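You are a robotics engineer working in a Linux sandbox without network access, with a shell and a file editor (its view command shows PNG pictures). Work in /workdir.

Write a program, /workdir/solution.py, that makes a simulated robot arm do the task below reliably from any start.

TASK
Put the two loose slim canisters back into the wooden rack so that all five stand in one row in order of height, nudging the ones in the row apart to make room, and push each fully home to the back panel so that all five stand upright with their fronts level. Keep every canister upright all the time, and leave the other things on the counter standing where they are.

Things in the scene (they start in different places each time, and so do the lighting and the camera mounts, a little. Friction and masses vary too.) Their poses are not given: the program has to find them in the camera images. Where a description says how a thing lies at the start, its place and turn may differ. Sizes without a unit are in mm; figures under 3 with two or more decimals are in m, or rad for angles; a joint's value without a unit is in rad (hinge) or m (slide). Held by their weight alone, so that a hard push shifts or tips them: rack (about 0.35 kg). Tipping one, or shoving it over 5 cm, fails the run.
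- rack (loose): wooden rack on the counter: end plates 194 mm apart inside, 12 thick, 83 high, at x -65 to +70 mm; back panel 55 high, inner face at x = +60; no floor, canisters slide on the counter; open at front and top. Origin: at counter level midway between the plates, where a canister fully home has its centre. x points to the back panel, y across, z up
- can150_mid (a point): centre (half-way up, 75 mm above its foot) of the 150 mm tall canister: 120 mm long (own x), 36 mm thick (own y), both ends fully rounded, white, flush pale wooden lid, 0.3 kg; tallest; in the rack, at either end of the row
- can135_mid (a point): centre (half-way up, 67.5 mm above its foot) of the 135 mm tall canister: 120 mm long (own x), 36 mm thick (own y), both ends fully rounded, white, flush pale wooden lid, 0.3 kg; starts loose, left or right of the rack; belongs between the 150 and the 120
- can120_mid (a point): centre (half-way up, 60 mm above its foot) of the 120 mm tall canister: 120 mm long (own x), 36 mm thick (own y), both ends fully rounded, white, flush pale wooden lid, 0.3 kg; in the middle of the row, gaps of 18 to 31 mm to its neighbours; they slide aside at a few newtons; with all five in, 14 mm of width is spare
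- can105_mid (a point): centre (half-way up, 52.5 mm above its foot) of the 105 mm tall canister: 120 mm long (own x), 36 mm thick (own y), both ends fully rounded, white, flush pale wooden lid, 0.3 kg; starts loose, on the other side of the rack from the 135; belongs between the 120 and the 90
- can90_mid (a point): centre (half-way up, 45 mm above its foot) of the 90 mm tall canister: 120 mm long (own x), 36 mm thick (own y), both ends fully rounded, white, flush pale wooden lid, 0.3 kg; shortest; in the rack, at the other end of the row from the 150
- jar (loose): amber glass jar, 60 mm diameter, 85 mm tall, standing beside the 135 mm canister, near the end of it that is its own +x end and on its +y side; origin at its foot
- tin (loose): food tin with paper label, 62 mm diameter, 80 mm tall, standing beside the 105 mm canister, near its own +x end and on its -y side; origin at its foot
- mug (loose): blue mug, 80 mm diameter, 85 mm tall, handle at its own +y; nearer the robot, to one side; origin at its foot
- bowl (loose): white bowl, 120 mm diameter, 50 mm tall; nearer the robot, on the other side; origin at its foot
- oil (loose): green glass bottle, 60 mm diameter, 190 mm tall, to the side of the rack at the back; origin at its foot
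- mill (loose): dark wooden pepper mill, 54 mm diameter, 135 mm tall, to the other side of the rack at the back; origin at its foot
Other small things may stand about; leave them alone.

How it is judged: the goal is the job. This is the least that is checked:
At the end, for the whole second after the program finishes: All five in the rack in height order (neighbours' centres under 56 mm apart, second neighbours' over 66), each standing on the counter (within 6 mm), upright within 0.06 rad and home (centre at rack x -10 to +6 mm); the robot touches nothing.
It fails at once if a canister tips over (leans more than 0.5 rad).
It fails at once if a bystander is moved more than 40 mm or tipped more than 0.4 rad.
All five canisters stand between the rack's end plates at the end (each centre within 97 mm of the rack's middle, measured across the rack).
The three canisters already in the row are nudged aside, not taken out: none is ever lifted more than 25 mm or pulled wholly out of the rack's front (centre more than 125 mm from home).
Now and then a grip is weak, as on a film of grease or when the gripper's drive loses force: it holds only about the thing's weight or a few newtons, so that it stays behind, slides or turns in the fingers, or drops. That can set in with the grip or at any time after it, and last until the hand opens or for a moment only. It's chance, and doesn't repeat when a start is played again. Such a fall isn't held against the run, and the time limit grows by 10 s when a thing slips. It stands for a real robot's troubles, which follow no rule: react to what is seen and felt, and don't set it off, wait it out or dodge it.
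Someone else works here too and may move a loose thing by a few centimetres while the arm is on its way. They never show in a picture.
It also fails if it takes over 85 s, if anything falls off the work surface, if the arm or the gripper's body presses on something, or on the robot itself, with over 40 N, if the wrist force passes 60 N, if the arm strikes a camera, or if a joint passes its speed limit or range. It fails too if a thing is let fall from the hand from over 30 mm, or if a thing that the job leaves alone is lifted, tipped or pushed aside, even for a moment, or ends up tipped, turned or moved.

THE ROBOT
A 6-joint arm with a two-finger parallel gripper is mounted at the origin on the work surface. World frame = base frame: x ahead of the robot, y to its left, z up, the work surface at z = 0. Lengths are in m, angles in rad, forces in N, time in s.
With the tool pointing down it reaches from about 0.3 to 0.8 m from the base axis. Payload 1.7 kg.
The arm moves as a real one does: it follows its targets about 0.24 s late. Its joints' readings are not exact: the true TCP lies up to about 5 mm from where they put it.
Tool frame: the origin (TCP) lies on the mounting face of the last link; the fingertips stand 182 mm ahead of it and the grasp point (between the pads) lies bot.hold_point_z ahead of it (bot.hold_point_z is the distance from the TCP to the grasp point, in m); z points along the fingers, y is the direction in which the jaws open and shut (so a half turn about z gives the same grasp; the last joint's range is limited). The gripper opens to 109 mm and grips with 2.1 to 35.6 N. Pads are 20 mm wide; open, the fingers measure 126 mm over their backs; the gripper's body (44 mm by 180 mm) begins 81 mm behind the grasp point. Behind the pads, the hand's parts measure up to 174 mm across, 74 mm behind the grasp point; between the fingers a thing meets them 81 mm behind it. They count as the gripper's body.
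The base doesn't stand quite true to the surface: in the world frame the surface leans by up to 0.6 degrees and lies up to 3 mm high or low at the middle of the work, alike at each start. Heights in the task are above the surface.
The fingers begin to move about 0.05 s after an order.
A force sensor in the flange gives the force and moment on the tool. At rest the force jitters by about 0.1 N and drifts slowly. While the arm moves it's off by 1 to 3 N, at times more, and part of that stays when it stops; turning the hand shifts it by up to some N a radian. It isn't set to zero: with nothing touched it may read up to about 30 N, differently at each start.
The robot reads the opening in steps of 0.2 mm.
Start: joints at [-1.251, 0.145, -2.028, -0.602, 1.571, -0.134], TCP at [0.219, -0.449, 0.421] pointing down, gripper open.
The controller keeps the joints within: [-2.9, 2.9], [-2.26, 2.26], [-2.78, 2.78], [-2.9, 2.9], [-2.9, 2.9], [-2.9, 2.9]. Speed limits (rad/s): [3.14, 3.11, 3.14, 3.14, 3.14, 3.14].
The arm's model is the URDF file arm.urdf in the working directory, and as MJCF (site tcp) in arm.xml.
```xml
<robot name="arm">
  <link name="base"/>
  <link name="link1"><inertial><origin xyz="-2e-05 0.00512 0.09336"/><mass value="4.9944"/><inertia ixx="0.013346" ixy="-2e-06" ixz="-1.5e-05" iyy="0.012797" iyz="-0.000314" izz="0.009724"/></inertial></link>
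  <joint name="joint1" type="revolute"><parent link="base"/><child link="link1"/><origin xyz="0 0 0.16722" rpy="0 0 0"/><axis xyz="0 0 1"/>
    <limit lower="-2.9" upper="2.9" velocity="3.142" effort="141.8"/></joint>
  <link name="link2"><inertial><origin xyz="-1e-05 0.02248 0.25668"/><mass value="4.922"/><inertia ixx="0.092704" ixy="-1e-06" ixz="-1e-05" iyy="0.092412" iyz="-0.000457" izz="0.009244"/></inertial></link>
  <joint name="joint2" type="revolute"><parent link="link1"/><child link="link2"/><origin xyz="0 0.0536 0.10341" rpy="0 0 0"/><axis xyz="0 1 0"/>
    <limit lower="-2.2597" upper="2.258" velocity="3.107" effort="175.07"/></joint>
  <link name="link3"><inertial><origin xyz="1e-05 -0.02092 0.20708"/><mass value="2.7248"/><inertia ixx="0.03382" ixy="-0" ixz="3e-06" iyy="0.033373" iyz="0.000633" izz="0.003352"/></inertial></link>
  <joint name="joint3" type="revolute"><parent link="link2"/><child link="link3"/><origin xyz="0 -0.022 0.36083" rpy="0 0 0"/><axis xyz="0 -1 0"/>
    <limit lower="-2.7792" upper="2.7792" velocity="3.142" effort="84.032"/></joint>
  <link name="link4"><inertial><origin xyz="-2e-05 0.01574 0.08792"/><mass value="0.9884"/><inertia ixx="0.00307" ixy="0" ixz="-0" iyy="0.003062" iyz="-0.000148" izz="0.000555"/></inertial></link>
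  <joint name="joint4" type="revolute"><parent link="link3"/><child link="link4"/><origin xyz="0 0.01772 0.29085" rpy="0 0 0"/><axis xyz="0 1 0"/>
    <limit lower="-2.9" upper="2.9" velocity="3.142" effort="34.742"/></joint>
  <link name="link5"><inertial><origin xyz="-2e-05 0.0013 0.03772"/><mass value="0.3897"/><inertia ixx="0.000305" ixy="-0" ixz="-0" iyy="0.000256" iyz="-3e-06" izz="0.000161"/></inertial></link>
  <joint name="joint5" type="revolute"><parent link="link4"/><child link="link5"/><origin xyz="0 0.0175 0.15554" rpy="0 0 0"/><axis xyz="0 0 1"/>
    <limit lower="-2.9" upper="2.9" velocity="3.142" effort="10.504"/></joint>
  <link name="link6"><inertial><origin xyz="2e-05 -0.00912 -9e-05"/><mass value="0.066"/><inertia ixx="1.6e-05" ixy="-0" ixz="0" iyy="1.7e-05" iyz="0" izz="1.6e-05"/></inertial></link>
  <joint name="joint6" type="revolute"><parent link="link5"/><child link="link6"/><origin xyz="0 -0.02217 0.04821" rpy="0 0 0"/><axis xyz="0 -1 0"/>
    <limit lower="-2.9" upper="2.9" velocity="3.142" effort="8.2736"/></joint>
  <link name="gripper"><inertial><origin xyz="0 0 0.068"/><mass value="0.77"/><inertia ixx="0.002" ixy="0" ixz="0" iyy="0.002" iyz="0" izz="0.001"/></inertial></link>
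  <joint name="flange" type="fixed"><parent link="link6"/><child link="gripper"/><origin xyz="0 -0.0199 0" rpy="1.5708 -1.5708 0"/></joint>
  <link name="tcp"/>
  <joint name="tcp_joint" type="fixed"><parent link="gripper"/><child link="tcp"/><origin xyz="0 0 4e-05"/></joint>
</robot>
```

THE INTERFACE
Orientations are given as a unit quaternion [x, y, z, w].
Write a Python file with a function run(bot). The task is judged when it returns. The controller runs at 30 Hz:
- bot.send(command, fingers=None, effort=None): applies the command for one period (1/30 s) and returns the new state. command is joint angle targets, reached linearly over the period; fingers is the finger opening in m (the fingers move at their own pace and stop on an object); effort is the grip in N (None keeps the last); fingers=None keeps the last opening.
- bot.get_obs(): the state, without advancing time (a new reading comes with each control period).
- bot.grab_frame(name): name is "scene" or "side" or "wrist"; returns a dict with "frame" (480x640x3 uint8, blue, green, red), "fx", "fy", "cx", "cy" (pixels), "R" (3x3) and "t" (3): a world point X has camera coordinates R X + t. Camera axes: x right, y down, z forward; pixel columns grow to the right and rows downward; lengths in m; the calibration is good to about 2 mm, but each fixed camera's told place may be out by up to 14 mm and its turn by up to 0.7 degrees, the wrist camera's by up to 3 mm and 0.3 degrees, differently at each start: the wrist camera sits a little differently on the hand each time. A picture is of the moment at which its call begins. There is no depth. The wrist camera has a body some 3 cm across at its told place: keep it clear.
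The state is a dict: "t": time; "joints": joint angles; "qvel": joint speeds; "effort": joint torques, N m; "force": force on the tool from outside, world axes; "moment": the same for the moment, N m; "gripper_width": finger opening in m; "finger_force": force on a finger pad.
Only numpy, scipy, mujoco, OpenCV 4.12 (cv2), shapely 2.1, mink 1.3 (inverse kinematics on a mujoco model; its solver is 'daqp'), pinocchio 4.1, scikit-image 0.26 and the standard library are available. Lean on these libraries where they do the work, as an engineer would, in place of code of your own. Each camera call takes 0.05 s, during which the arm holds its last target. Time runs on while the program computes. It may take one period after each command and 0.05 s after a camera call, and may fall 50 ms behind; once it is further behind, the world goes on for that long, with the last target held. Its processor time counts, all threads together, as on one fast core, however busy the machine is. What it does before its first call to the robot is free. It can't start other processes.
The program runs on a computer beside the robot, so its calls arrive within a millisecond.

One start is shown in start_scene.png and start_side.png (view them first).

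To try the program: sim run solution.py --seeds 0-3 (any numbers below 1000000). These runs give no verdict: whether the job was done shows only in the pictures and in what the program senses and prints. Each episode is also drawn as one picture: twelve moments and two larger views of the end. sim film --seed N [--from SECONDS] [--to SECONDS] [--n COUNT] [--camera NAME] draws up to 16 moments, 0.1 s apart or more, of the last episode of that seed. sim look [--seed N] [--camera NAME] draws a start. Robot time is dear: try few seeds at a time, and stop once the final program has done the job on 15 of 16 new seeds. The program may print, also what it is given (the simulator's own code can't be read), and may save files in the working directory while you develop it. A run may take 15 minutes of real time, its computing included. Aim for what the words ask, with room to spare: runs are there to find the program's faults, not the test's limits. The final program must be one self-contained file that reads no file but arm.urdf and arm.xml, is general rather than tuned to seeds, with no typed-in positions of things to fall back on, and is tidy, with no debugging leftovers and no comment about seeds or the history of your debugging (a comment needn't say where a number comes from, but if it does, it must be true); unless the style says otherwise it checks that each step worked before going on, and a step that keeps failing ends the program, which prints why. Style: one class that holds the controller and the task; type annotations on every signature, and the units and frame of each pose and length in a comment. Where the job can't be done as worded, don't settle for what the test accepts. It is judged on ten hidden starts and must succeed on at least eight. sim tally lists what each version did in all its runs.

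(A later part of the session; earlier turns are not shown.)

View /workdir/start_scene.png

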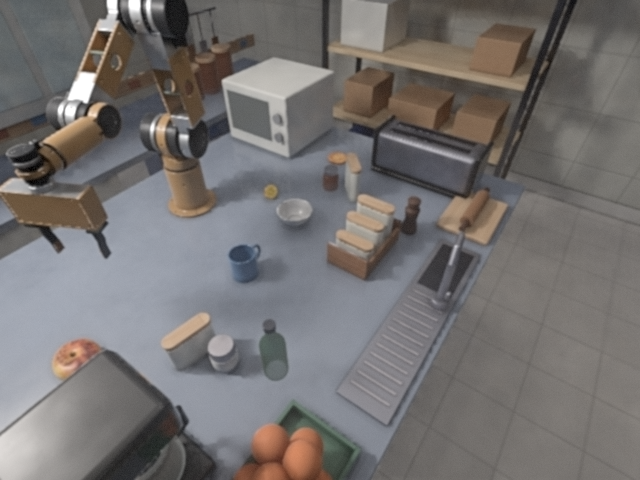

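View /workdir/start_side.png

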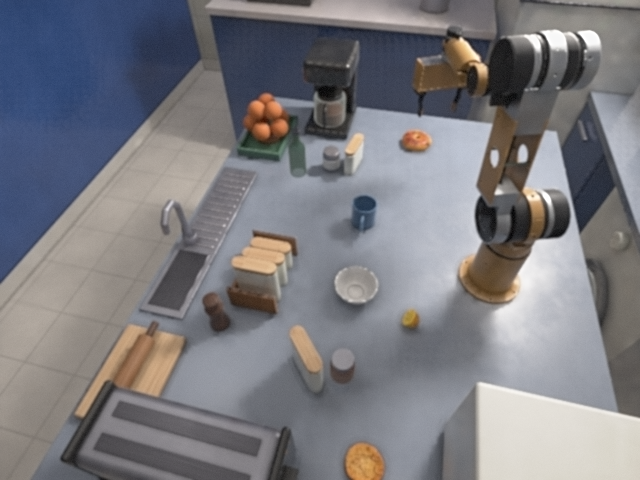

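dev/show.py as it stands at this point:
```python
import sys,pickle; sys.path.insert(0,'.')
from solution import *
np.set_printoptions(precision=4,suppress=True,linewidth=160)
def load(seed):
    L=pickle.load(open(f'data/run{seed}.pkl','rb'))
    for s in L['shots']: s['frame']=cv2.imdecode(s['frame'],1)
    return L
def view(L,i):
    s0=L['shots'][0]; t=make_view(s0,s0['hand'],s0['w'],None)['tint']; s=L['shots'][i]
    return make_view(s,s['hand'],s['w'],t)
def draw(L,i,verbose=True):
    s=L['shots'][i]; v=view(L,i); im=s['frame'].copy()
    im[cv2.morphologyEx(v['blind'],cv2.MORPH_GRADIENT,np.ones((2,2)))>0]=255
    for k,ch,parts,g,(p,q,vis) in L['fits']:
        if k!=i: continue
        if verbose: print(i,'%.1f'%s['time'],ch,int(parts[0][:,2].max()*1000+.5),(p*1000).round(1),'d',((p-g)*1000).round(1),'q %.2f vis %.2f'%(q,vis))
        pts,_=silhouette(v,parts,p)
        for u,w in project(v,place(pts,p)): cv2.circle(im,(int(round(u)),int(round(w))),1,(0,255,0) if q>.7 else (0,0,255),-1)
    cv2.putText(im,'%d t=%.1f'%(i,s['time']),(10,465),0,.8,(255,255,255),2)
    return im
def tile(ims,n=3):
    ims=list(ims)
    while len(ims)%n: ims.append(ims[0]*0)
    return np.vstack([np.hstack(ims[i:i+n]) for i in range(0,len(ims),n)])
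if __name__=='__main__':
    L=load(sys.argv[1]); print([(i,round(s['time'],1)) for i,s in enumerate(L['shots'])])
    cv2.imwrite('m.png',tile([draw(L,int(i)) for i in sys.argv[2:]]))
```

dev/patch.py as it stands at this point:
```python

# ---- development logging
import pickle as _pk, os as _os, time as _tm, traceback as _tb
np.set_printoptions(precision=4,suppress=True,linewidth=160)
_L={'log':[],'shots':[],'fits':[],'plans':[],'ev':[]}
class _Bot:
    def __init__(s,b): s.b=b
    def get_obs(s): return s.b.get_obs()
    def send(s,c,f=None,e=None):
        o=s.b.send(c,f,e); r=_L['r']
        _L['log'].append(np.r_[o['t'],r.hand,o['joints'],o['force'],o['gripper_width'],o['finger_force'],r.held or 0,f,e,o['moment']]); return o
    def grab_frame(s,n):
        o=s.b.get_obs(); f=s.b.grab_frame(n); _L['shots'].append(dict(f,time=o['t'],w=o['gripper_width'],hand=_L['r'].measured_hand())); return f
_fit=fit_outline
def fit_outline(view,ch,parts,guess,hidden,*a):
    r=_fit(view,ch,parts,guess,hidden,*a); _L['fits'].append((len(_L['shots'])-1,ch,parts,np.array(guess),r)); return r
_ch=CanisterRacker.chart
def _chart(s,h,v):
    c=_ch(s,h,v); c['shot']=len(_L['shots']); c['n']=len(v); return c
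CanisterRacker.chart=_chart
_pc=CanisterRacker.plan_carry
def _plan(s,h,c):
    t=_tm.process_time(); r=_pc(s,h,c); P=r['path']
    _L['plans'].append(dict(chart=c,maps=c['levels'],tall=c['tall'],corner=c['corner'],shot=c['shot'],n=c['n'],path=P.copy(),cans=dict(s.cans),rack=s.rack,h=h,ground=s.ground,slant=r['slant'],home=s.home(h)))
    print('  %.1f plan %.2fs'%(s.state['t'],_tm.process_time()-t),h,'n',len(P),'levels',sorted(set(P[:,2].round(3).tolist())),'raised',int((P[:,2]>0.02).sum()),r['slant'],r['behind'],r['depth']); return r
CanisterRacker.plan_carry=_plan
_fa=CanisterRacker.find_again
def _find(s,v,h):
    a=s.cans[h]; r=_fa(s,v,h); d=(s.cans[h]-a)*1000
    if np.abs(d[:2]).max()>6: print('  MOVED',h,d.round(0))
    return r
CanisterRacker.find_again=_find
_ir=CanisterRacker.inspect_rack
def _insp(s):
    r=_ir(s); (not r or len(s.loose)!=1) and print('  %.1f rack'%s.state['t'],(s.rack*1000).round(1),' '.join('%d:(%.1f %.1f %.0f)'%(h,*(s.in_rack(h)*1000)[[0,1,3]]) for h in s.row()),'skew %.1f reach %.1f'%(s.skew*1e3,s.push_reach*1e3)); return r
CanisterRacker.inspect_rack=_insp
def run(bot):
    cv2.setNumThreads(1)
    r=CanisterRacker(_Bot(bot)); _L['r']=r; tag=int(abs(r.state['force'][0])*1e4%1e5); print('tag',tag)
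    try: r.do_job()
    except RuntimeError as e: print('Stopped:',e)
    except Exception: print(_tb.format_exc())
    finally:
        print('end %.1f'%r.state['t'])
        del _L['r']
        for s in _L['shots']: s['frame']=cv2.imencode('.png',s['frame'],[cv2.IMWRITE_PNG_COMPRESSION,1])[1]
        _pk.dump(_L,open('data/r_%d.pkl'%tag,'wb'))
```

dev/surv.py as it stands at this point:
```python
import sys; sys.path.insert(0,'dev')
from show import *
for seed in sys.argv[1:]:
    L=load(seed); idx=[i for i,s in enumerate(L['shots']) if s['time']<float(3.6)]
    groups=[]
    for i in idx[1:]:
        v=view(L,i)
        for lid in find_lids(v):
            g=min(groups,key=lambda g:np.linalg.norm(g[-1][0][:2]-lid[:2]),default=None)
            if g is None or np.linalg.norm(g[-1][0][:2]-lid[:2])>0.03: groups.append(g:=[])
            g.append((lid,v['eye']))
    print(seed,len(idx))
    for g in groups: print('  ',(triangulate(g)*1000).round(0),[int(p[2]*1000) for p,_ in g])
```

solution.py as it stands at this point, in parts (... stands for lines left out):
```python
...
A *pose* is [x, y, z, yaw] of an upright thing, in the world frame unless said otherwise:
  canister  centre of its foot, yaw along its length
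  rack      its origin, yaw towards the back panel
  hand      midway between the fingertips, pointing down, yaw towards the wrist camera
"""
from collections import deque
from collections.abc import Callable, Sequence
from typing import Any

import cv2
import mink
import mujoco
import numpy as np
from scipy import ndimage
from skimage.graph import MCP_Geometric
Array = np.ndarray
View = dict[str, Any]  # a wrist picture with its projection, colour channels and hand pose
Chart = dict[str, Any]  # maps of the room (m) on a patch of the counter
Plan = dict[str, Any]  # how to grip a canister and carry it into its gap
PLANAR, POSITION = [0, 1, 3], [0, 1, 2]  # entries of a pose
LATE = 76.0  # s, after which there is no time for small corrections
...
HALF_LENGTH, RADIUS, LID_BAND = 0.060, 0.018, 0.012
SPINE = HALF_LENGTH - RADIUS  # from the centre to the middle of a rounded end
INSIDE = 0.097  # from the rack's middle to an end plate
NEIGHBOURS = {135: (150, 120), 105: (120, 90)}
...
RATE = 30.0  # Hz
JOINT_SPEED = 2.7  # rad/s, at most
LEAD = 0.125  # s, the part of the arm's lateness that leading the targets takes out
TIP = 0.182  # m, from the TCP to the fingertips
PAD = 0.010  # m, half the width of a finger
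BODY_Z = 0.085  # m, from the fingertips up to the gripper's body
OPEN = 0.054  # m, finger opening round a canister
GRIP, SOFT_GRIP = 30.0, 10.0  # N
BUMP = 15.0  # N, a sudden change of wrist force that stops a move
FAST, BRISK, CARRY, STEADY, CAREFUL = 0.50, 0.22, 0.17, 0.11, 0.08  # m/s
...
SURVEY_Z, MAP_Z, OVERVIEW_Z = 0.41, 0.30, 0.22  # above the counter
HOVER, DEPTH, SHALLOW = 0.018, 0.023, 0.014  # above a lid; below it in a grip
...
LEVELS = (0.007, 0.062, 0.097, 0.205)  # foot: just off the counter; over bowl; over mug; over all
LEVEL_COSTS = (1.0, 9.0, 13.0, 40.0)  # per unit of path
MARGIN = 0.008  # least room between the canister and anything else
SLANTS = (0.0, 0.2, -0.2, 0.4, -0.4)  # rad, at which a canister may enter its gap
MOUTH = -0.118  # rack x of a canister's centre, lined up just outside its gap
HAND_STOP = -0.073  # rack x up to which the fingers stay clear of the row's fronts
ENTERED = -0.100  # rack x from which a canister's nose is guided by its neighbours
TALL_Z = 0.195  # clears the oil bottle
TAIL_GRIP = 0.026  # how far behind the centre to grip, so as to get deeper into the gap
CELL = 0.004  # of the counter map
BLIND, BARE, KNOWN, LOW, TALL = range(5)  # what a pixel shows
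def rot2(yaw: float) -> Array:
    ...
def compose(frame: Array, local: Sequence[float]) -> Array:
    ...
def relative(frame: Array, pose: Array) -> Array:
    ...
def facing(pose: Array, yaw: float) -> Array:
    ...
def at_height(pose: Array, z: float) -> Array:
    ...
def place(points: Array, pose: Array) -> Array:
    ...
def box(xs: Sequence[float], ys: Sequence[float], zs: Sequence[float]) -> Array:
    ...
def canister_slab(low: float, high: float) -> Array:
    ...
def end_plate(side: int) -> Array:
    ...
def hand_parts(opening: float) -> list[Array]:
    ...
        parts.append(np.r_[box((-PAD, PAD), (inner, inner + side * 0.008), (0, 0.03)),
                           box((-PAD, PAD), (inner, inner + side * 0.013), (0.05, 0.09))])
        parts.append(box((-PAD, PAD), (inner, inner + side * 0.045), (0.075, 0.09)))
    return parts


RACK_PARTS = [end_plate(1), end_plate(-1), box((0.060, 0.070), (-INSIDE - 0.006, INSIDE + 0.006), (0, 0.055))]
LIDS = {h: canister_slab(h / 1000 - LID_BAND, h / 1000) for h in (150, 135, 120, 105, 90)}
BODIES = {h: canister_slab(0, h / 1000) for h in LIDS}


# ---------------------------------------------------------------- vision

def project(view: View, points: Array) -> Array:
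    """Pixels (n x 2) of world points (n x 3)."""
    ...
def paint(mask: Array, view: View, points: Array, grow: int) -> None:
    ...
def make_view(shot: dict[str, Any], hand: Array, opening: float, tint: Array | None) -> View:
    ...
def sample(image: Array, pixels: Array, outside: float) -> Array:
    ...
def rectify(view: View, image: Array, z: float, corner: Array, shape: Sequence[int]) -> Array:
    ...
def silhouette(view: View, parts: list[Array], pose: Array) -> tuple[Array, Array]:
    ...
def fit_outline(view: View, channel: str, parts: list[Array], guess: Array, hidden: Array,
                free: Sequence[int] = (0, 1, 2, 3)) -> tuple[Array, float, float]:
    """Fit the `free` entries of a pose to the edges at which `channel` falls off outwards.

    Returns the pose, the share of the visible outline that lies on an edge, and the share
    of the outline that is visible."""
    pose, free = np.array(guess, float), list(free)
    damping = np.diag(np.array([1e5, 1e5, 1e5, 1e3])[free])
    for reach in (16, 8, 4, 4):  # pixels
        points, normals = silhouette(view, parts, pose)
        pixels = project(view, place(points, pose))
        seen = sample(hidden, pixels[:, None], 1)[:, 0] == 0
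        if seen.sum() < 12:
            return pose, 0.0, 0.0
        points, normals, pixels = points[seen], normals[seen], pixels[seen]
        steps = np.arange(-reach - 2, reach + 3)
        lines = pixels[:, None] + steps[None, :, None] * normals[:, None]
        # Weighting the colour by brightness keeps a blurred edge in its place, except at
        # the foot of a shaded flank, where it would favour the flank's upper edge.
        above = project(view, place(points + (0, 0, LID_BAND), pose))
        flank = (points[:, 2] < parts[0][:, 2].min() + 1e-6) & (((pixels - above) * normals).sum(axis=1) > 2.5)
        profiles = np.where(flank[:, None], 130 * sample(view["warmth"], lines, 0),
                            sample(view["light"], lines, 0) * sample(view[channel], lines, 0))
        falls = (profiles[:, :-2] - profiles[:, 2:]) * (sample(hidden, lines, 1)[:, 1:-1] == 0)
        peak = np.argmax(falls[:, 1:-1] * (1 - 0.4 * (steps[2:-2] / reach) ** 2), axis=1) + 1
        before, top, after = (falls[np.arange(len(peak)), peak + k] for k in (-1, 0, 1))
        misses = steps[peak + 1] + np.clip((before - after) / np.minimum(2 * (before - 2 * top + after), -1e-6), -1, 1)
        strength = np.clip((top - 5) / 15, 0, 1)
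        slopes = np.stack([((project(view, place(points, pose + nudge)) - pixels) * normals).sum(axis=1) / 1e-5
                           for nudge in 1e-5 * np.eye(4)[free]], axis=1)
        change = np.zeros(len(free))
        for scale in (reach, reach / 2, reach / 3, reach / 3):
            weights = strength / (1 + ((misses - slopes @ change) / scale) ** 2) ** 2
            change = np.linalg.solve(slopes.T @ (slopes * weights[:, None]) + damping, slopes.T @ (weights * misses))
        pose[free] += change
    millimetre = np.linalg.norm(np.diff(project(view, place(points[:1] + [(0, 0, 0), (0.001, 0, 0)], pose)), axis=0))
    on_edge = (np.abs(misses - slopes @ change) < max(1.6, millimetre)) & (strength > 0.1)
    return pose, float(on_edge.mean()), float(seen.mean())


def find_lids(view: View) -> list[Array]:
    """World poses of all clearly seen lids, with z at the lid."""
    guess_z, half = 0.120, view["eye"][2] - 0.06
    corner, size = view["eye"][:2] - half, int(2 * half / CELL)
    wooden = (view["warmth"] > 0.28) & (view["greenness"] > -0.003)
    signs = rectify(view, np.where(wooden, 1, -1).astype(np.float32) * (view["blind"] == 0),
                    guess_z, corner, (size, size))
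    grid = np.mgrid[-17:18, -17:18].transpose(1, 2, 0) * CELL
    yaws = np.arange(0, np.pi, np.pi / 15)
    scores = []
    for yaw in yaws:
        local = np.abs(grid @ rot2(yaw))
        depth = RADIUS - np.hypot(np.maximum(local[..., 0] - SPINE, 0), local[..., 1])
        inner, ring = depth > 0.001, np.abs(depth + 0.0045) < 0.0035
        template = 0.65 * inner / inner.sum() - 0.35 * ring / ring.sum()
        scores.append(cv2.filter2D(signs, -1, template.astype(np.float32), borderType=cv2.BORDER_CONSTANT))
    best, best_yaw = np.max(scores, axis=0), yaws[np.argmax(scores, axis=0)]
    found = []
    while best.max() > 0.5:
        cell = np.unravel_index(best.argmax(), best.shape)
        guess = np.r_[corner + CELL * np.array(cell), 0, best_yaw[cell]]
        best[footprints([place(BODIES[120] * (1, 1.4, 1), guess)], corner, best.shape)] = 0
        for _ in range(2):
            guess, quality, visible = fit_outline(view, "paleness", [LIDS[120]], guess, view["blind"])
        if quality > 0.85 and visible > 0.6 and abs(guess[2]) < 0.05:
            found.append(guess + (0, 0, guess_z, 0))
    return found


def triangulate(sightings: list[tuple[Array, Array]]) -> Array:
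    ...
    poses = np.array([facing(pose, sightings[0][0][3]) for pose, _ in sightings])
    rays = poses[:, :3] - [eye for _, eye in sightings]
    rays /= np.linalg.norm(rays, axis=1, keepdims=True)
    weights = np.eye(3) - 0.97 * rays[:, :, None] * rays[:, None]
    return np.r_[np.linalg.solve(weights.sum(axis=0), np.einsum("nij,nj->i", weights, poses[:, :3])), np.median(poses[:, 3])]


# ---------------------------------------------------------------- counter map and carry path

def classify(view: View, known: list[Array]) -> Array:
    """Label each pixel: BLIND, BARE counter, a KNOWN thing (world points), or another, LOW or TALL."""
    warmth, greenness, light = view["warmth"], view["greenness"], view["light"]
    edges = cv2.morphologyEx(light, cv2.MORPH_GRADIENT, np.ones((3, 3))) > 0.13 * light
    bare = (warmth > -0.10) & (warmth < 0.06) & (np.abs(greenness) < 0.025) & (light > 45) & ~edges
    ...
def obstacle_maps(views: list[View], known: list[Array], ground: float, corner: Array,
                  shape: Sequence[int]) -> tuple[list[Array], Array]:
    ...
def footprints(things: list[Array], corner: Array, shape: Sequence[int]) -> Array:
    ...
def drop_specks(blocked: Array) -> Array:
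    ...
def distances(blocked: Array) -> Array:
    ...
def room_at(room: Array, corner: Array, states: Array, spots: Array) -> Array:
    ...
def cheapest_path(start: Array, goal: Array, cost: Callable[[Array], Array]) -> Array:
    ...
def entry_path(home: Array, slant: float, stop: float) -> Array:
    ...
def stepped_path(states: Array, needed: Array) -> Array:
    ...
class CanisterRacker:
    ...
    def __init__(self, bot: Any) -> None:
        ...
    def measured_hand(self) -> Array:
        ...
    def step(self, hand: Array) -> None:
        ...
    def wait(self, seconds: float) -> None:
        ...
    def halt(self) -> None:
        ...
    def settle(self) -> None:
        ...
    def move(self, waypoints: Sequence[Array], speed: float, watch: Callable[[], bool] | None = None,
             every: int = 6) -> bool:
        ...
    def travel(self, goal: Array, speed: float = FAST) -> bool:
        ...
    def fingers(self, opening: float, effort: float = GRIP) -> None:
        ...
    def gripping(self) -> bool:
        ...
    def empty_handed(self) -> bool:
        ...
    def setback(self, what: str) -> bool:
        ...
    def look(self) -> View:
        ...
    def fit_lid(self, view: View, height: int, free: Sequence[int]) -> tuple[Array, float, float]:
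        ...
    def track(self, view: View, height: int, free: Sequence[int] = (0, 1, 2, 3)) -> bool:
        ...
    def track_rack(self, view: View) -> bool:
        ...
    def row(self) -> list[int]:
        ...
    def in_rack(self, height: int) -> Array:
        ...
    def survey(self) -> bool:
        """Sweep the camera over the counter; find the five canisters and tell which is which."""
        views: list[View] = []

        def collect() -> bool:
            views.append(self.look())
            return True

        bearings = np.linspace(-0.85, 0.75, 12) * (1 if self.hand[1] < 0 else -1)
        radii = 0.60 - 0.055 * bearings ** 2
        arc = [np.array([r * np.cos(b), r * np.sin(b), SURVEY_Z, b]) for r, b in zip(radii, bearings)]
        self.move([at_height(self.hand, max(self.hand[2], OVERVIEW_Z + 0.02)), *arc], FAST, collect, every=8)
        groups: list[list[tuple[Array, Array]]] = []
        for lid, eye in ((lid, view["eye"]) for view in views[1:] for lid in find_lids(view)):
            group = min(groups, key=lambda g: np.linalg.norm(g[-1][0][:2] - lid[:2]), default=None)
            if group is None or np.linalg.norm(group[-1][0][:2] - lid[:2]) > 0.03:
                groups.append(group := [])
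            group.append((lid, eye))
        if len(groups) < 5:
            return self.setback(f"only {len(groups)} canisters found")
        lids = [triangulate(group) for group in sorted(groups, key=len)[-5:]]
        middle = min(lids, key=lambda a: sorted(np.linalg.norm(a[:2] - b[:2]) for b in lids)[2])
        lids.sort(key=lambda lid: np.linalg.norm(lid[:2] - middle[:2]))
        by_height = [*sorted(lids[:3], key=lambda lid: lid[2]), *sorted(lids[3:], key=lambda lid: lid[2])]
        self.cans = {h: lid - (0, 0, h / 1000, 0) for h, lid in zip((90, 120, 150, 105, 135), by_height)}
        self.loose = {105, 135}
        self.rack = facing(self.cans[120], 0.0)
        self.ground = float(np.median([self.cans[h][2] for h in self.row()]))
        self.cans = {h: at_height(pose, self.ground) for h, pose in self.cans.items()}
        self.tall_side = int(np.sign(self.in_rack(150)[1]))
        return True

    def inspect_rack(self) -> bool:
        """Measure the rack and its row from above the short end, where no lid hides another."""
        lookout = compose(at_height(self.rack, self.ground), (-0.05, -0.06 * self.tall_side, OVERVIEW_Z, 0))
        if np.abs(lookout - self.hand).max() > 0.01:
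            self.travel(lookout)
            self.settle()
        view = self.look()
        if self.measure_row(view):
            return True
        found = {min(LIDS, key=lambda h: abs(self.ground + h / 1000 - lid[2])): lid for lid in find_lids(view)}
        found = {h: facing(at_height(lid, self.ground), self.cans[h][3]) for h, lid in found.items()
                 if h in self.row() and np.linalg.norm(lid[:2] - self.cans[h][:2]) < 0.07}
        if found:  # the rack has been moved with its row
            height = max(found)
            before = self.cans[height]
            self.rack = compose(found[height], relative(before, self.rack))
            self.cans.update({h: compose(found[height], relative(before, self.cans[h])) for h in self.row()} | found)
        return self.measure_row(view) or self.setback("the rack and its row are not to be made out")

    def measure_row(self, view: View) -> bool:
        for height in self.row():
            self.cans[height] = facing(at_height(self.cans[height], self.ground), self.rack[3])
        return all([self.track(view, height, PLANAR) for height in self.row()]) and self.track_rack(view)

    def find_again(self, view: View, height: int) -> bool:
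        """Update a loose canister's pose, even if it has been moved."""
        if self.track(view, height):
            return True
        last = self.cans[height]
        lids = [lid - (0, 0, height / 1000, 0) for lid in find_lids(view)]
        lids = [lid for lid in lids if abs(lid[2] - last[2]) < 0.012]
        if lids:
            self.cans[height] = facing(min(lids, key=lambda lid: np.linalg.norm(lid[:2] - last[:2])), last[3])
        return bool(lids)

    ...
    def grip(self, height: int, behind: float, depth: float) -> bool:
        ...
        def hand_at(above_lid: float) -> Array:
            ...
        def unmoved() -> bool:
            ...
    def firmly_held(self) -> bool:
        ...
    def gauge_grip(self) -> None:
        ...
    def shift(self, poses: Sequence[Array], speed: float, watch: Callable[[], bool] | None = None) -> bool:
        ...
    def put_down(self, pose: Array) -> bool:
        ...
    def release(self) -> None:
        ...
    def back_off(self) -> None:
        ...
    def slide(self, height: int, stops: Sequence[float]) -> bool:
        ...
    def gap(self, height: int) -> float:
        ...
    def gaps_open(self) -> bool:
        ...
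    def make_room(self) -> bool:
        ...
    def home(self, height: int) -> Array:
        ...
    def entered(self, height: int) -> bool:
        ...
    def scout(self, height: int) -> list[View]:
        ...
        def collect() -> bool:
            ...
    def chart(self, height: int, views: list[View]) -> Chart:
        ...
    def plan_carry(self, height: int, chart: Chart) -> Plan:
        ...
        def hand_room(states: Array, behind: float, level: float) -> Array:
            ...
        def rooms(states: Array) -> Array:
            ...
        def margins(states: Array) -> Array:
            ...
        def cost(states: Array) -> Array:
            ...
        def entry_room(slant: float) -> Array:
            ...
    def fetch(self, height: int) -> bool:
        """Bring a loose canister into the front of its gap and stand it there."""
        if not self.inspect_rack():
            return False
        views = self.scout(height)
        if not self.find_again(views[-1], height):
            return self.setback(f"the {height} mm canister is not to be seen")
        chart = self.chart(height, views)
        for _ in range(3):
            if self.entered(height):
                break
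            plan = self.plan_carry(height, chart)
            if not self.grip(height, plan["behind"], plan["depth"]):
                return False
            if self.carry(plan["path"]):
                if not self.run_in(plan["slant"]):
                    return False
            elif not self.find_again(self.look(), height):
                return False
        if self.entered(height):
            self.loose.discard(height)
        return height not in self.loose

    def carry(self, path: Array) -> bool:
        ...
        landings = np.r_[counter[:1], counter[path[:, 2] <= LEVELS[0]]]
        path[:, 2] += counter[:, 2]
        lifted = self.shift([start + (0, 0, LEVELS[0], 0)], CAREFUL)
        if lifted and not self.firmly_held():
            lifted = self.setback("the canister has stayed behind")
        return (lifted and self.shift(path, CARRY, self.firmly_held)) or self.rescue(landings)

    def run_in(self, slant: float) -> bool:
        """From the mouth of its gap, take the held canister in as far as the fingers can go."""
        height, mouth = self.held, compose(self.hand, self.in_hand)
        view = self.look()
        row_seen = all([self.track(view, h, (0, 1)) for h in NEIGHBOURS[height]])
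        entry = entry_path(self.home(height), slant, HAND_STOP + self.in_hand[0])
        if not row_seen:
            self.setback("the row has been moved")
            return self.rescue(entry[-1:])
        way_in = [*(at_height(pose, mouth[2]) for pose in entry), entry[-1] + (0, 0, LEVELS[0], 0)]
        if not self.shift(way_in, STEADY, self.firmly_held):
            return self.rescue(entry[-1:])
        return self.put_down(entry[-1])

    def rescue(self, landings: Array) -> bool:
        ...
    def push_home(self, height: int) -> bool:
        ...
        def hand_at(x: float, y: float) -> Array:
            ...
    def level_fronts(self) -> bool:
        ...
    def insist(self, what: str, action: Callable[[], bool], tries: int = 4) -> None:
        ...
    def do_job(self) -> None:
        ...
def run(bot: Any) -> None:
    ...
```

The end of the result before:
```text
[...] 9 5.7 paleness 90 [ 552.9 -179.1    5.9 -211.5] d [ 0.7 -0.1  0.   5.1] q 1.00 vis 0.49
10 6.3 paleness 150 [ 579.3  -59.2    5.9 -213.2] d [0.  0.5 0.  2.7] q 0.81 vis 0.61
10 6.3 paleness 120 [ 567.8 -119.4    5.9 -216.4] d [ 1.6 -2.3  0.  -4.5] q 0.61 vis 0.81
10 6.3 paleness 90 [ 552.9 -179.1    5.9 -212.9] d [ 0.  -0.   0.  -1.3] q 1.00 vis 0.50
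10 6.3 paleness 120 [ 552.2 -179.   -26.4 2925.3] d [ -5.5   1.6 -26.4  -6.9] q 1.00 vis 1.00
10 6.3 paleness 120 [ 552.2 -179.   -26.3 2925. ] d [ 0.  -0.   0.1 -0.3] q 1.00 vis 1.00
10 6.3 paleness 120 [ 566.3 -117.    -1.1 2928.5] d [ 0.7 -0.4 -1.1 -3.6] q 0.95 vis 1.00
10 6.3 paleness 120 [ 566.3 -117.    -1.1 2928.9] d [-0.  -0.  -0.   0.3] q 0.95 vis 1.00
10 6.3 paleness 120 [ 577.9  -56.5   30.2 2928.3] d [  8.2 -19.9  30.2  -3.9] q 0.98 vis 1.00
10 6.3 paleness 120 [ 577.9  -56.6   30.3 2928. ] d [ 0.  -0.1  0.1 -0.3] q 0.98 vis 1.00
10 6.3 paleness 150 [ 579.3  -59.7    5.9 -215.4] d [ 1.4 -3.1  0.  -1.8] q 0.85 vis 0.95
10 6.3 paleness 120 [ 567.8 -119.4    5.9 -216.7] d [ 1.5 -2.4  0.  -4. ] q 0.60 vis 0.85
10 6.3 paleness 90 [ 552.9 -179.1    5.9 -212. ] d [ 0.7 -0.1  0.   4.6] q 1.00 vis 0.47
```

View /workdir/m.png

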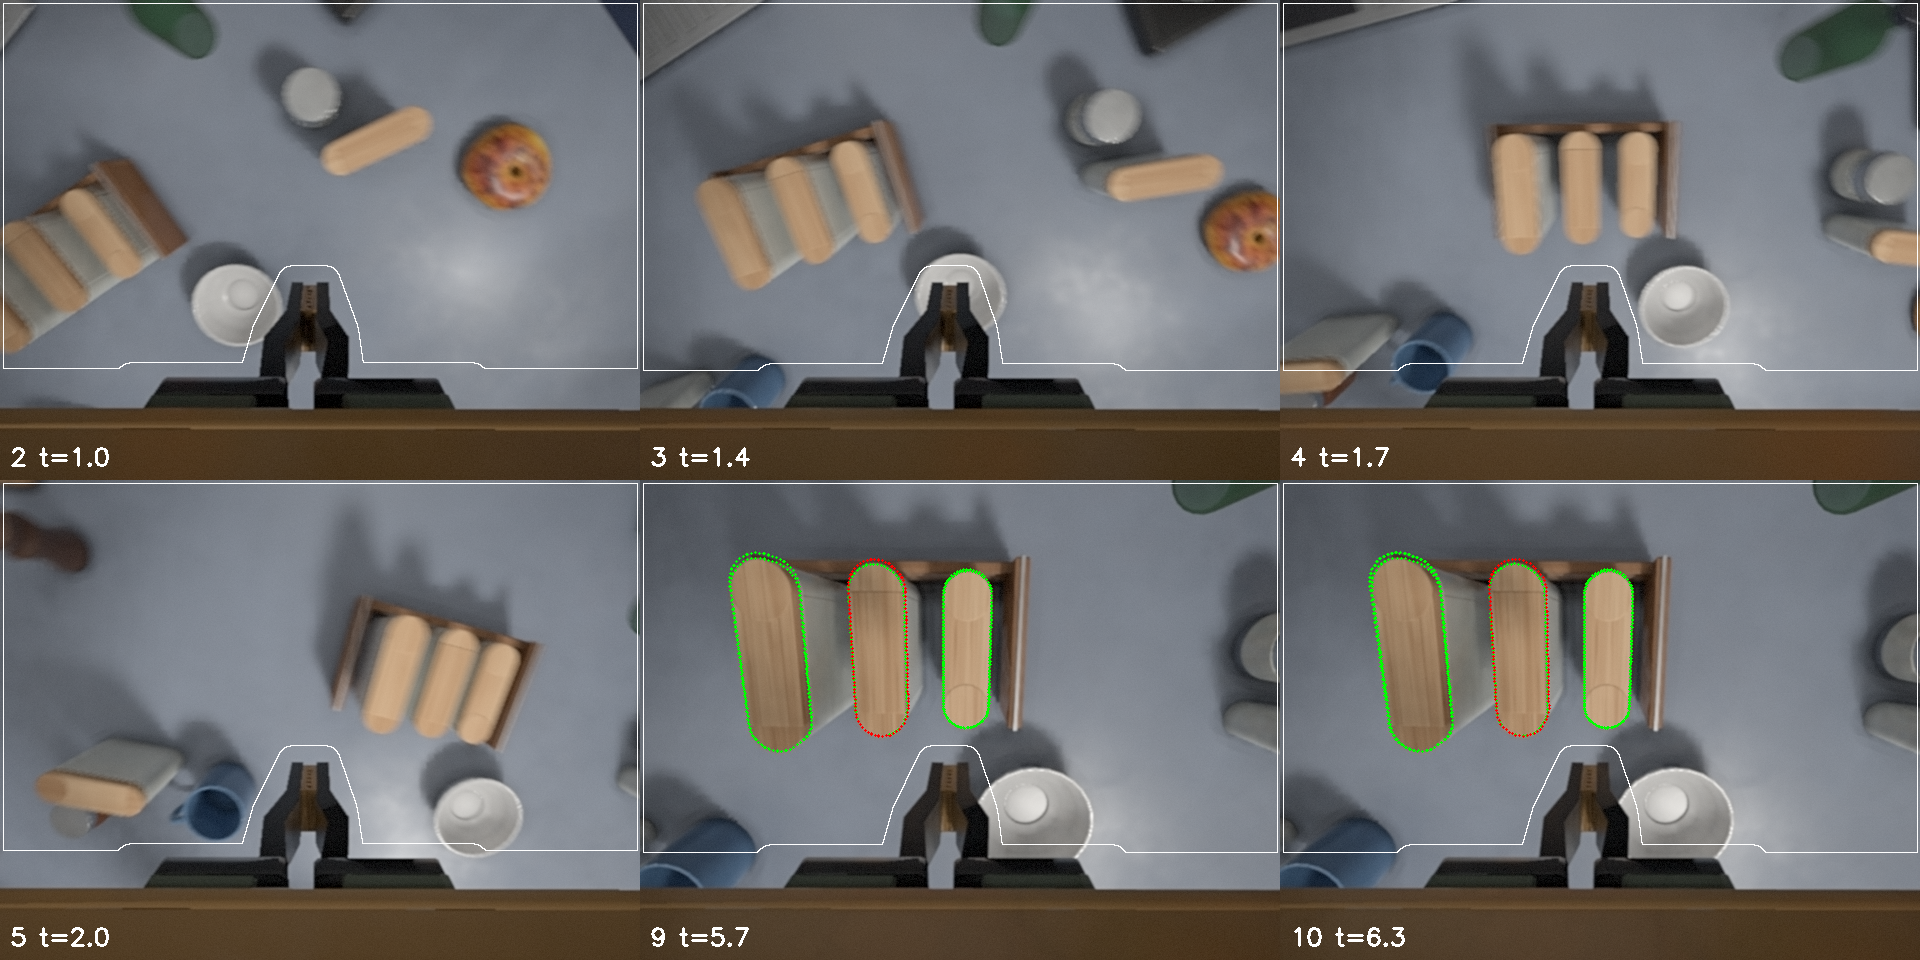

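```bash
cd /workdir && cat > /tmp/t.py <<'EOF'
import sys; sys.path.insert(0,'dev')
from show import *
import solution
L=load(11)
for k,ch,parts,g,(p,q,vis) in L['fits']:
    if k==8: print('old',(p*1000).round(0),'%.2f %.2f'%(q,vis))
f=solution.fit_outline
def ff(*a):
    r=f(*a); print('   ',(a[3]*1000).round(0),(r[0]*1000).round(0),'%.2f %.2f'%r[1:]); return r
solution.fit_outline=ff
for i in (3,4,5):
    print(i); find_lids(view(L,i))
EOF
python /tmp/t.py
```

```text
old [ 414. -481.  -14. 1272.] 0.80 1.00
old [ 415. -481.  -14. 1275.] 0.81 1.00
old [ 412. -480.  -10. 1233.] 1.00 1.00
old [ 412. -480.  -10. 1233.] 1.00 1.00
old [ 569. -108.   -5. 2934.] 0.86 0.93
old [ 569. -109.   -4. 2933.] 0.85 0.93
old [ 553. -178.  -24. 2917.] 0.88 1.00
old [ 553. -176.  -27. 2917.] 0.91 1.00
old [ 408. -484.  -18. 1241.] 0.90 1.00
old [ 408. -485.  -18. 1242.] 0.90 1.00
old [ 553. -174.  -30. 2936.] 0.91 1.00
old [ 553. -174.  -31. 2938.] 0.95 1.00
old [ 568. -114.    2. 2947.] 0.81 1.00
old [ 568. -114.    2. 2950.] 0.79 1.00
old [ 578.  -50.   24. 2926.] 0.73 1.00
old [ 578.  -50.   25. 2926.] 0.74 1.00
old [ 609. -147.  -23. 1371.] 0.41 1.00
old [ 611. -143.  -38. 1377.] 0.47 1.00
old [ 563. -174.   11. 2934.] 0.81 1.00
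old [ 564. -174.   11. 2935.] 0.81 1.00
old [ 571. -116.   16. 2922.] 0.51 1.00
old [ 573. -117.   23. 2908.] 0.53 1.00
old [ 578.  -50.   31. 2965.] 0.86 1.00
old [ 578.  -51.   33. 2960.] 0.85 1.00
old [ 421.  280.    4. 1406.] 0.99 1.00
old [ 421.  280.    5. 1406.] 0.99 1.00
old [ 562. -165.    2. 2935.] 0.84 1.00
old [ 562. -165.    3. 2935.] 0.84 1.00
old [ 572. -111.   16. 2941.] 0.85 1.00
old [ 572. -111.   16. 2940.] 0.85 1.00
old [ 581.  -52.   40. 2924.] 0.80 1.00
old [ 581.  -52.   40. 2921.] 0.85 1.00
old [ 611. -140.  -11. 1363.] 0.39 1.00
old [ 612. -132.   -3. 1364.] 0.38 1.00
old [ 548. -145.  -14. 2236.] 0.30 1.00
old [ 549. -143.  -11. 2246.] 0.31 1.00
old [ 425.  274.   11. 1421.] 0.95 1.00
old [ 425.  274.   11. 1422.] 0.95 1.00
old [ 556. -169.  -12. 2923.] 0.51 0.95
old [ 555. -173.  -17. 2924.] 0.55 0.96
old [ 579.  -57.   32. 2932.] 0.65 1.00
old [ 579.  -57.   32. 2931.] 0.65 1.00
old [ 608. -121.    6. 1229.] 0.53 1.00
old [ 608. -119.    8. 1228.] 0.53 1.00
old [ 528. -103.    7. 1427.] 0.47 1.00
old [ 529. -102.    9. 1426.] 0.44 1.00
old [ 580.   36.   -2. 2915.] 0.69 1.00
old [ 580.   34.   -5. 2915.] 0.66 1.00
old [ 427.  271.   16. 1439.] 0.94 0.79
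old [ 427.  271.   16. 1439.] 0.95 0.79
old [ 430.  268.   17. 1414.] 1.00 1.00
old [ 430.  268.   17. 1414.] 1.00 1.00
3
    [ 414. -476.    0. 1257.] [ 408. -484.  -17. 1240.] 0.93 1.00
    [ 408. -484.  -17. 1240.] [ 408. -484.  -18. 1241.] 0.89 1.00
    [ 554. -184.    0. 2932.] [ 553. -174.  -30. 2938.] 0.92 1.00
    [ 553. -174.  -30. 2938.] [ 553. -174.  -31. 2937.] 0.91 1.00
    [ 570. -112.    0. 2932.] [ 568. -114.    1. 2947.] 0.73 1.00
    [ 568. -114.    1. 2947.] [ 568. -114.    2. 2947.] 0.69 1.00
    [ 582.  -44.    0. 2932.] [ 578.  -50.   24. 2927.] 0.71 1.00
    [ 578.  -50.   24. 2927.] [ 578.  -50.   25. 2927.] 0.71 1.00
    [ 602. -156.    0. 1257.] [ 608. -147.  -23. 1372.] 0.42 1.00
    [ 608. -147.  -23. 1372.] [ 611. -143.  -38. 1378.] 0.45 1.00
4
    [ 562. -175.    0. 2932.] [ 563. -174.   11. 2936.] 0.79 1.00
    [ 563. -174.   11. 2936.] [ 563. -174.   11. 2937.] 0.78 1.00
    [ 570. -115.    0. 2932.] [ 572. -116.   18. 2922.] 0.52 1.00
    [ 572. -116.   18. 2922.] [ 573. -117.   23. 2905.] 0.54 1.00
    [ 566.  -47.    0. 2723.] [ 578.  -50.   31. 2964.] 0.86 1.00
    [ 578.  -50.   31. 2964.] [ 578.  -51.   34. 2955.] 0.83 1.00
5
    [ 426.  280.    0. 1466.] [ 421.  280.    4. 1405.] 0.99 1.00
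    [ 421.  280.    4. 1405.] [ 421.  280.    4. 1405.] 0.99 1.00
    [ 558. -172.    0. 2932.] [ 562. -165.    3. 2935.] 0.85 1.00
    [ 562. -165.    3. 2935.] [ 562. -165.    3. 2936.] 0.85 1.00
    [ 570. -112.    0. 2932.] [ 572. -111.   16. 2940.] 0.85 1.00
    [ 572. -111.   16. 2940.] [ 572. -111.   16. 2940.] 0.85 1.00
    [ 586.  -56.    0. 2932.] [ 581.  -52.   40. 2924.] 0.77 1.00
    [ 581.  -52.   40. 2924.] [ 581.  -52.   41. 2918.] 0.79 1.00
    [ 606. -148.    0. 1257.] [ 611. -139.  -11. 1362.] 0.39 1.00
    [ 611. -139.  -11. 1362.] [ 612. -132.   -2. 1364.] 0.38 1.00
    [ 546. -140.    0. 2094.] [ 548. -145.  -14. 2235.] 0.30 1.00
    [ 548. -145.  -14. 2235.] [ 550. -143.  -10. 2248.] 0.29 1.00
```

```bash
cd /workdir && cat > /tmp/e2.py <<'EOF'
exec(open('dev/ed.py').read())
between("        guess = np.r_[corner + CELL * np.array(cell), 0, best_yaw[cell]]","    return found",'''        spot = np.r_[corner + CELL * np.array(cell), guess_z, best_yaw[cell]]
        best[footprints([place(BODIES[120] * (1, 1.4, 1), spot)], corner, best.shape)] = 0
        ray = np.r_[spot[:3] - view["eye"], 0] / (guess_z - view["eye"][2])
        lid, quality, visible = max((fit_outline(view, "paleness", [LID], spot + rise * ray, view["blind"], reach=8)
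                                     for rise in (-0.026, 0.003, 0.032)), key=lambda fit: fit[1])
        if quality > 0.8 and visible > 0.6 and abs(lid[2] - guess_z) < 0.05:
            found.append(lid)
''')
rep("""LIDS = {h: canister_slab(h / 1000 - LID_BAND, h / 1000) for h in (150, 135, 120, 105, 90)}
""","""LID = canister_slab(-LID_BAND, 0)
LIDS = {h: LID + (0, 0, h / 1000) for h in (150, 135, 120, 105, 90)}
""")
rep("""                free: Sequence[int] = (0, 1, 2, 3)) -> tuple[Array, float, float]:
    \"\"\"Fit the `free` entries of a pose to the edges at which `channel` falls off outwards.
""","""                free: Sequence[int] = (0, 1, 2, 3), reach: int = 16) -> tuple[Array, float, float]:
    \"\"\"Fit the `free` entries of a pose to the edges, within `reach` pixels, at which `channel` falls off outwards.
""")
rep("for reach in (16, 8, 4, 4):  # pixels","for reach in (reach, max(reach // 2, 6), 4, 4):")
save()
EOF
python /tmp/e2.py; sed -i 's/^def fit_outline(view,ch,parts,guess,hidden,\*a):/def fit_outline(view,ch,parts,guess,hidden,*a,**k):/; s/r=_fit(view,ch,parts,guess,hidden,\*a);/r=_fit(view,ch,parts,guess,hidden,*a,**k);/' dev/patch.py;  sed -i 's/^for seed/import time; cv2.setNumThreads(1)\nfor seed/; s/    groups=\[\]/    groups=[]; t0=time.process_time()/; s/print(seed,len(idx))/print(seed,len(idx),"%.2f s"%(time.process_time()-t0))/' dev/surv.py;  OMP_NUM_THREADS=1 python dev/surv.py 0 1 2 3 4 5 6 7 8 9 10 11 12 13
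```

```text
0 9 2.10 s
   [ 356. -273.  140. 1336.] [137, 123, 133]
   [ 541. -122.  154. 2920.] [147, 151, 150, 150, 138]
   [ 567.    0.   96. 2917.] [85, 91, 93, 88, 87]
   [ 553.  -58.  124. 2926.] [117, 117, 117, 119, 110]
   [ 549.  169.  110. 2741.] [106, 97, 105, 105, 103]
1 9 2.00 s
   [ 559. -254.  110. 2376.] [102, 104, 101, 106]
   [604. -56. 124. 186.] [121, 119, 120]
   [ 614. -111.   95.  190.] [93, 95, 94]
   [591.   5. 153. 186.] [148, 149, 153, 152]
   [ 445.  415.  137. 2580.] [129, 132, 135]
2 9 1.59 s
   [ 414. -197.  138.  652.] [131, 130, 132, 129]
   [ 615. -164.  155. 2954.] [149, 152]
   [ 626. -105.  126. 2952.] [128, 122, 122]
   [ 638.  -47.   98. 2951.] [92, 107, 94]
   [429. 340. 108. 671.] [103, 103, 104, 104]
   [ 620.   57.  136. 2948.] [136]
3 9 1.54 s
   [ 469. -436.  110.  773.] [106, 108, 108, 104]
   [ 574. -179.  155.   27.] [152, 157, 148]
   [569. -60.  95.  29.] [96, 93, 95, 92, 94]
   [ 572. -122.  125.   29.] [127, 124, 123]
   [ 480.  298.  139. 1722.] [132, 134, 136, 135]
4 9 1.88 s
   [ 414. -507.  107. 1622.] [103, 99, 102]
   [ 615.   14.   90. 2951.] [84, 84, 90, 96]
   [ 628.   71.  120. 2954.] [115, 118, 116, 116]
   [ 638.  130.  150. 2950.] [144, 146, 147, 145]
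   [509. 494. 134.  97.] [134, 130]
5 9 2.02 s
   [ 510. -382.  137. 2676.] [134, 131, 131, 136]
   [ 598.   18.  151. 3036.] [146, 154, 148, 147]
   [ 608.  134.   92. 3033.] [84, 92, 88, 87]
   [ 603.   78.  121. 3034.] [118, 117, 117]
   [ 567.  392.  104. 2534.] [100, 100, 102]
6 9 1.67 s
   [ 500. -273.  141. 1344.] [136, 135, 131, 132]
   [604. -42. 125. -60.] [112, 118, 122]
   [600. -97. 156. -60.] [150, 155, 154]
   [610.  21.  96. -64.] [90, 93, 95, 93]
   [ 561.  376.  109. 1569.] [103, 107, 103]
   [605.  91. 101. -65.] [100]
7 9 1.52 s
   [ 564. -345.  140. 2119.] [134, 137, 137]
   [ 638.  -67.   96. 3017.] [91, 92, 90, 94]
   [ 648.   -7.  124. 3014.] [122, 122, 125, 118]
   [ 507.  208.  108. 1530.] [94, 100, 101, 103, 104]
   [ 654.   55.  153. 3015.] [149, 152, 150]
8 9 1.76 s
   [ 330. -291.  139. 2733.] [127, 120]
   [570. -50. 154. 119.] [132, 154, 144]
   [558.  70.  96. 115.] [91, 94, 90, 97, 100]
   [564.  11. 126. 117.] [120, 124, 126, 127]
   [ 466.  332.  108. 2575.] [100, 98, 105, 102]
9 9 1.99 s
   [ 507. -312.  108.  504.] [90, 99, 106, 101, 104]
   [587.  94.  95. 109.] [91, 92, 92, 92, 92]
   [599. -26. 154. 113.] [150, 152, 149]
   [593.  31. 124. 113.] [119, 127, 122, 120]
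   [573. 350. 140. 753.] [135, 137, 136]
10 9 1.84 s
   [ 480. -365.  139.   92.] [134, 132, 132, 134]
   [ 680. -116.   93. 2981.] [90, 93, 92]
   [ 690.  -55.  122. 2979.] [119, 113, 117]
   [ 698.   -1.  153. 2979.] [148, 156, 148]
   [ 494.  256.  106. 1749.] [94, 96, 97, 102, 103]
11 9 2.14 s
   [ 412. -480.  111. 1239.] [106, 110, 104]
   [ 569. -115.  122. 2937.] [112, 136]
   [ 553. -177.   95. 2930.] [93, 89, 97]
   [ 578.  -50.  150. 2967.] [150]
   [ 429.  271.  139. 1418.] [123, 131, 135, 136]
12 9 2.05 s
   [ 430. -281.  110. 1656.] [106, 103, 99, 104, 105]
   [ 687.   30.   96. 2991.] [90, 102, 95]
   [ 699.   93.  124. 2989.] [121, 120, 118]
   [ 705.  148.  154. 2988.] [148, 150, 148]
   [ 465.  355.  134. 2153.] [110, 135, 133, 133]
13 7 1.57 s
   [ 524. -427.  111.  394.] [106, 107, 108, 110]
   [ 646. -134.   95. 3027.] [98, 94, 98, 98, 93]
   [ 656.  -71.  123. 3026.] [120, 119, 119]
   [ 660.  -11.  152. 3027.] [136, 149, 154, 152]
```

```bash
cd /workdir && cat > /tmp/e3.py <<'EOF'
exec(open('dev/ed.py').read())
between("        lid, quality, visible = max((fit_outline","    return found",'''        fits = []
        for rise in (0.0, -0.026, 0.030):
            fits.append(fit_outline(view, "paleness", [LID], spot + rise * ray, view["blind"], reach=8))
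            if fits[-1][1] > 0.95:
                break
        lid, quality, visible = max(fits, key=lambda fit: fit[1])
        if quality > 0.75 and visible > 0.6 and abs(lid[2] - guess_z) < 0.05:
            found.append(lid)
''')
rep('''# ---------------------------------------------------------------- counter map''','''def pick_row(lids: list[Array]) -> tuple[Array, ...] | None:
    """Of lids (world poses), the three that stand side by side in steps of 30 mm, tallest first."""
    def misfit(row: tuple[Array, ...]) -> float:
        offsets = np.array([relative(row[1], lid) for lid in row[::2]])
        spacings = offsets[:, 1] * np.sign(offsets[0, 1]) * (1, -1)
        return (np.abs(offsets[:, 0]).sum() + np.abs(offsets[:, 2] - (0.03, -0.03)).sum()
                + np.maximum(np.abs(spacings - 0.06) - 0.024, 0).sum())

    row = min(permutations(lids, 3), key=misfit, default=None)
    return row if row and misfit(row) < 0.045 else None


# ---------------------------------------------------------------- counter map''')
rep("from typing import Any","from itertools import permutations\nfrom typing import Any")
between("        if len(groups) < 5:","    def inspect_rack",'''        lids = [triangulate(group) for group in sorted(groups, key=len, reverse=True)[:8]]
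        row = pick_row(lids)
        if row is None:
            return self.setback("the row is not to be seen")
        loose = [lid for lid in lids if np.linalg.norm(lid[:2] - row[1][:2]) > 0.15][:2]
        if len(loose) < 2:
            return self.setback("a loose canister is not to be seen")
        self.ground = float(np.median([lid[2] - h / 1000 for h, lid in zip((150, 120, 90), row)]))
        lids = [*row, *sorted(loose, key=lambda lid: lid[2])]
        self.cans = {h: at_height(lid, self.ground) for h, lid in zip((150, 120, 90, 105, 135), lids)}
        self.loose = {105, 135}
        self.rack = facing(self.cans[120], 0.0)
        self.tall_side = int(np.sign(self.in_rack(150)[1]))
        return True

''')
between("        found = {min(LIDS, key","    def measure_row",'''        return self.find_row(view) or self.setback("the rack and its row are not to be made out")

    def find_row(self, view: View) -> bool:
        """Find the row afresh, taking the rack to have been moved along with it."""
        found = {}
        for lid in find_lids(view):
            height = min(self.row(), key=lambda h: abs(self.ground + h / 1000 - lid[2]))
            if abs(relative(self.cans[height], lid)[3]) < 0.4 and np.linalg.norm(lid[:2] - self.cans[height][:2]) < 0.07:
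                found[height] = facing(lid - (0, 0, height / 1000, 0), self.cans[height][3])
        if len(found) < 2:
            return False
        before, after = (np.mean([cans[h] for h in found], axis=0) for cans in (self.cans, found))
        known = self.rack, self.cans, self.ground
        self.rack = compose(after, relative(before, self.rack))
        self.cans = self.cans | {h: compose(after, relative(before, self.cans[h])) for h in self.row()} | found
        self.ground = after[2]
        if self.measure_row(view):
            return True
        self.rack, self.cans, self.ground = known
        return False

''')
rep("""        lids = [lid for lid in lids if abs(lid[2] - last[2]) < 0.012]
""","""        lids = [lid for lid in lids if abs(lid[2] - self.ground) < 0.012 and np.linalg.norm(lid[:2] - last[:2]) < 0.15]
""")
rep("""            if self.carry(plan["path"]):
                if not self.run_in(plan["slant"]):
                    return False
            elif not self.find_again(self.look(), height):
                return False
""","""            if self.carry(plan["path"]) and self.run_in(plan["slant"]):
                continue
            view = self.look()
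            if not (self.find_again(view, height) and self.row_unmoved(view, height)):
                return False
""")
save()
EOF
python /tmp/e3.py; cat >> dev/surv.py <<'EOF'
    r=pick_row([triangulate(g) for g in groups]); print('   row',None if r is None else (np.array(r)[:,1:3]*1000).round().tolist())
EOF
OMP_NUM_THREADS=1 python dev/surv.py 0 1 2 3 4 5 6 7 8 9 10 11 12 13 | grep -A7 "^2 \|^6 \|^11 " ; OMP_NUM_THREADS=1 python dev/surv.py 0 1 2 3 4 5 6 7 8 9 10 11 12 13 | grep "row\| s"
```

```text
2 9 1.20 s
   [ 414. -196.  138.  652.] [131, 131, 133, 129]
   [ 615. -164.  155. 2954.] [149, 155, 152]
   [ 626. -105.  126. 2952.] [129, 122, 122]
   [ 638.  -47.   98. 2951.] [92, 107, 94]
   [429. 340. 108. 671.] [103, 104, 104, 104]
   [ 620.   57.  136. 2947.] [135]
   row [[-164.0, 155.0], [-105.0, 126.0], [-47.0, 98.0]]
--
6 9 1.23 s
   [ 500. -273.  141. 1344.] [136, 135, 131, 130]
   [ 580. -190.  128.  -62.] [128]
   [604. -42. 125. -60.] [112, 118, 123]
   [600. -97. 156. -60.] [150, 156, 154]
   [610.  21.  96. -64.] [90, 94, 95, 94]
   [ 561.  376.  109. 1569.] [103, 107, 103]
   [605.  91.  99. -64.] [99]
--
11 9 1.47 s
   [ 412. -480.  111. 1240.] [106, 109, 104]
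   [ 568. -115.  122. 2937.] [112, 119, 136]
   [ 555. -177.   96. 2933.] [93, 89, 131, 97]
   [ 580.  -52.  150. 2926.] [112, 152, 158]
   [ 429.  271.  139. 1418.] [124, 130, 135, 136]
   row [[-52.0, 150.0], [-115.0, 122.0], [-177.0, 96.0]]
12 9 1.19 s
0 9 1.41 s
   row [[-122.0, 155.0], [-58.0, 124.0], [0.0, 96.0]]
1 9 1.40 s
   row [[5.0, 153.0], [-56.0, 124.0], [-111.0, 95.0]]
2 9 1.20 s
   row [[-164.0, 155.0], [-105.0, 126.0], [-47.0, 98.0]]
3 9 1.16 s
   row [[-179.0, 155.0], [-122.0, 125.0], [-60.0, 95.0]]
4 9 1.22 s
   row [[130.0, 150.0], [71.0, 120.0], [14.0, 90.0]]
5 9 1.19 s
   row [[18.0, 151.0], [78.0, 121.0], [134.0, 92.0]]
6 9 1.42 s
   row [[-97.0, 156.0], [-42.0, 125.0], [21.0, 96.0]]
7 9 1.24 s
   row [[55.0, 153.0], [-7.0, 124.0], [-67.0, 96.0]]
8 9 1.38 s
   row [[-50.0, 155.0], [11.0, 126.0], [70.0, 96.0]]
9 9 1.40 s
   row [[-26.0, 154.0], [31.0, 124.0], [94.0, 95.0]]
10 9 1.29 s
   row [[-1.0, 153.0], [-55.0, 122.0], [-116.0, 93.0]]
11 9 1.57 s
   row [[-52.0, 150.0], [-115.0, 122.0], [-177.0, 96.0]]
12 9 1.26 s
   row [[148.0, 155.0], [93.0, 124.0], [30.0, 96.0]]
13 7 0.83 s
   row [[-11.0, 154.0], [-71.0, 123.0], [-134.0, 96.0]]
```

```bash
cd /workdir && cat > /tmp/e4.py <<'EOF'
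exec(open('dev/ed.py').read())
rep("row[1][:2]) > 0.15][:2]","row[1][:2]) > 0.17][:2]")
between("""            if self.carry(plan["path"]) and self.run_in""","        if self.entered(height):\n            self.loose",'''            arrived = self.carry(plan["path"])
            if arrived and not self.gap_in_place():
                return self.rescue(self.home(height)[None])
            if not (arrived and self.run_in(plan["slant"])) and not self.find_again(self.look(), height):
                return False
''')
between("    def run_in","        way_in =",'''    def gap_in_place(self) -> bool:
        """From the mouth of its gap, measure the held canister's neighbours once more."""
        view = self.look()
        return all([self.track(view, h, (0, 1)) for h in NEIGHBOURS[self.held]]) or self.setback("the row has been moved")

    def run_in(self, slant: float) -> bool:
        """From the mouth of its gap, take the held canister in as far as the fingers can go."""
        mouth = compose(self.hand, self.in_hand)
        entry = entry_path(self.home(self.held), slant, HAND_STOP + self.in_hand[0])
''')
rep("return self.rescue(self.home(height)[None])","return self.rescue(at_height(self.cans[height], self.ground)[None])")
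save()
EOF
python /tmp/e4.py; sed -n '/def fetch/,/def rescue/p' solution.py
```

```text
    def fetch(self, height: int) -> bool:
        """Bring a loose canister into the front of its gap and stand it there."""
        if not self.inspect_rack():
            return False
        views = self.scout(height)
        if not self.find_again(views[-1], height):
            return self.setback(f"the {height} mm canister is not to be seen")
        chart = self.chart(height, views)
        for _ in range(3):
            if self.entered(height):
                break
            plan = self.plan_carry(height, chart)
            if not self.grip(height, plan["behind"], plan["depth"]):
                return False
            arrived = self.carry(plan["path"])
            if arrived and not self.gap_in_place():
                return self.rescue(at_height(self.cans[height], self.ground)[None])
            if not (arrived and self.run_in(plan["slant"])) and not self.find_again(self.look(), height):
                return False
        if self.entered(height):
            self.loose.discard(height)
        return height not in self.loose

    def carry(self, path: Array) -> bool:
        """Take the held canister along its path, watching how it sits in the fingers."""
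        start = self.cans[self.held]
        path[0, PLANAR] = start[PLANAR]
        counter = np.column_stack([path[:, :2], np.linspace(start[2], self.ground, len(path)), path[:, 3]])
        landings = np.r_[counter[:1], counter[path[:, 2] <= LEVELS[0]]]
        path[:, 2] += counter[:, 2]
        lifted = self.shift([start + (0, 0, LEVELS[0], 0)], CAREFUL)
        if lifted and not self.firmly_held():
            lifted = self.setback("the canister has stayed behind")
        return (lifted and self.shift(path, CARRY, self.firmly_held)) or self.rescue(landings)

    def gap_in_place(self) -> bool:
        """From the mouth of its gap, measure the held canister's neighbours once more."""
        view = self.look()
        return all([self.track(view, h, (0, 1)) for h in NEIGHBOURS[self.held]]) or self.setback("the row has been moved")

    def run_in(self, slant: float) -> bool:
        """From the mouth of its gap, take the held canister in as far as the fingers can go."""
        mouth = compose(self.hand, self.in_hand)
        entry = entry_path(self.home(self.held), slant, HAND_STOP + self.in_hand[0])
        way_in = [*(at_height(pose, mouth[2]) for pose in entry), entry[-1] + (0, 0, LEVELS[0], 0)]
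        if not self.shift(way_in, STEADY, self.firmly_held):
            return self.rescue(entry[-1:])
        return self.put_down(entry[-1])

    def rescue(self, landings: Array) -> bool:
```

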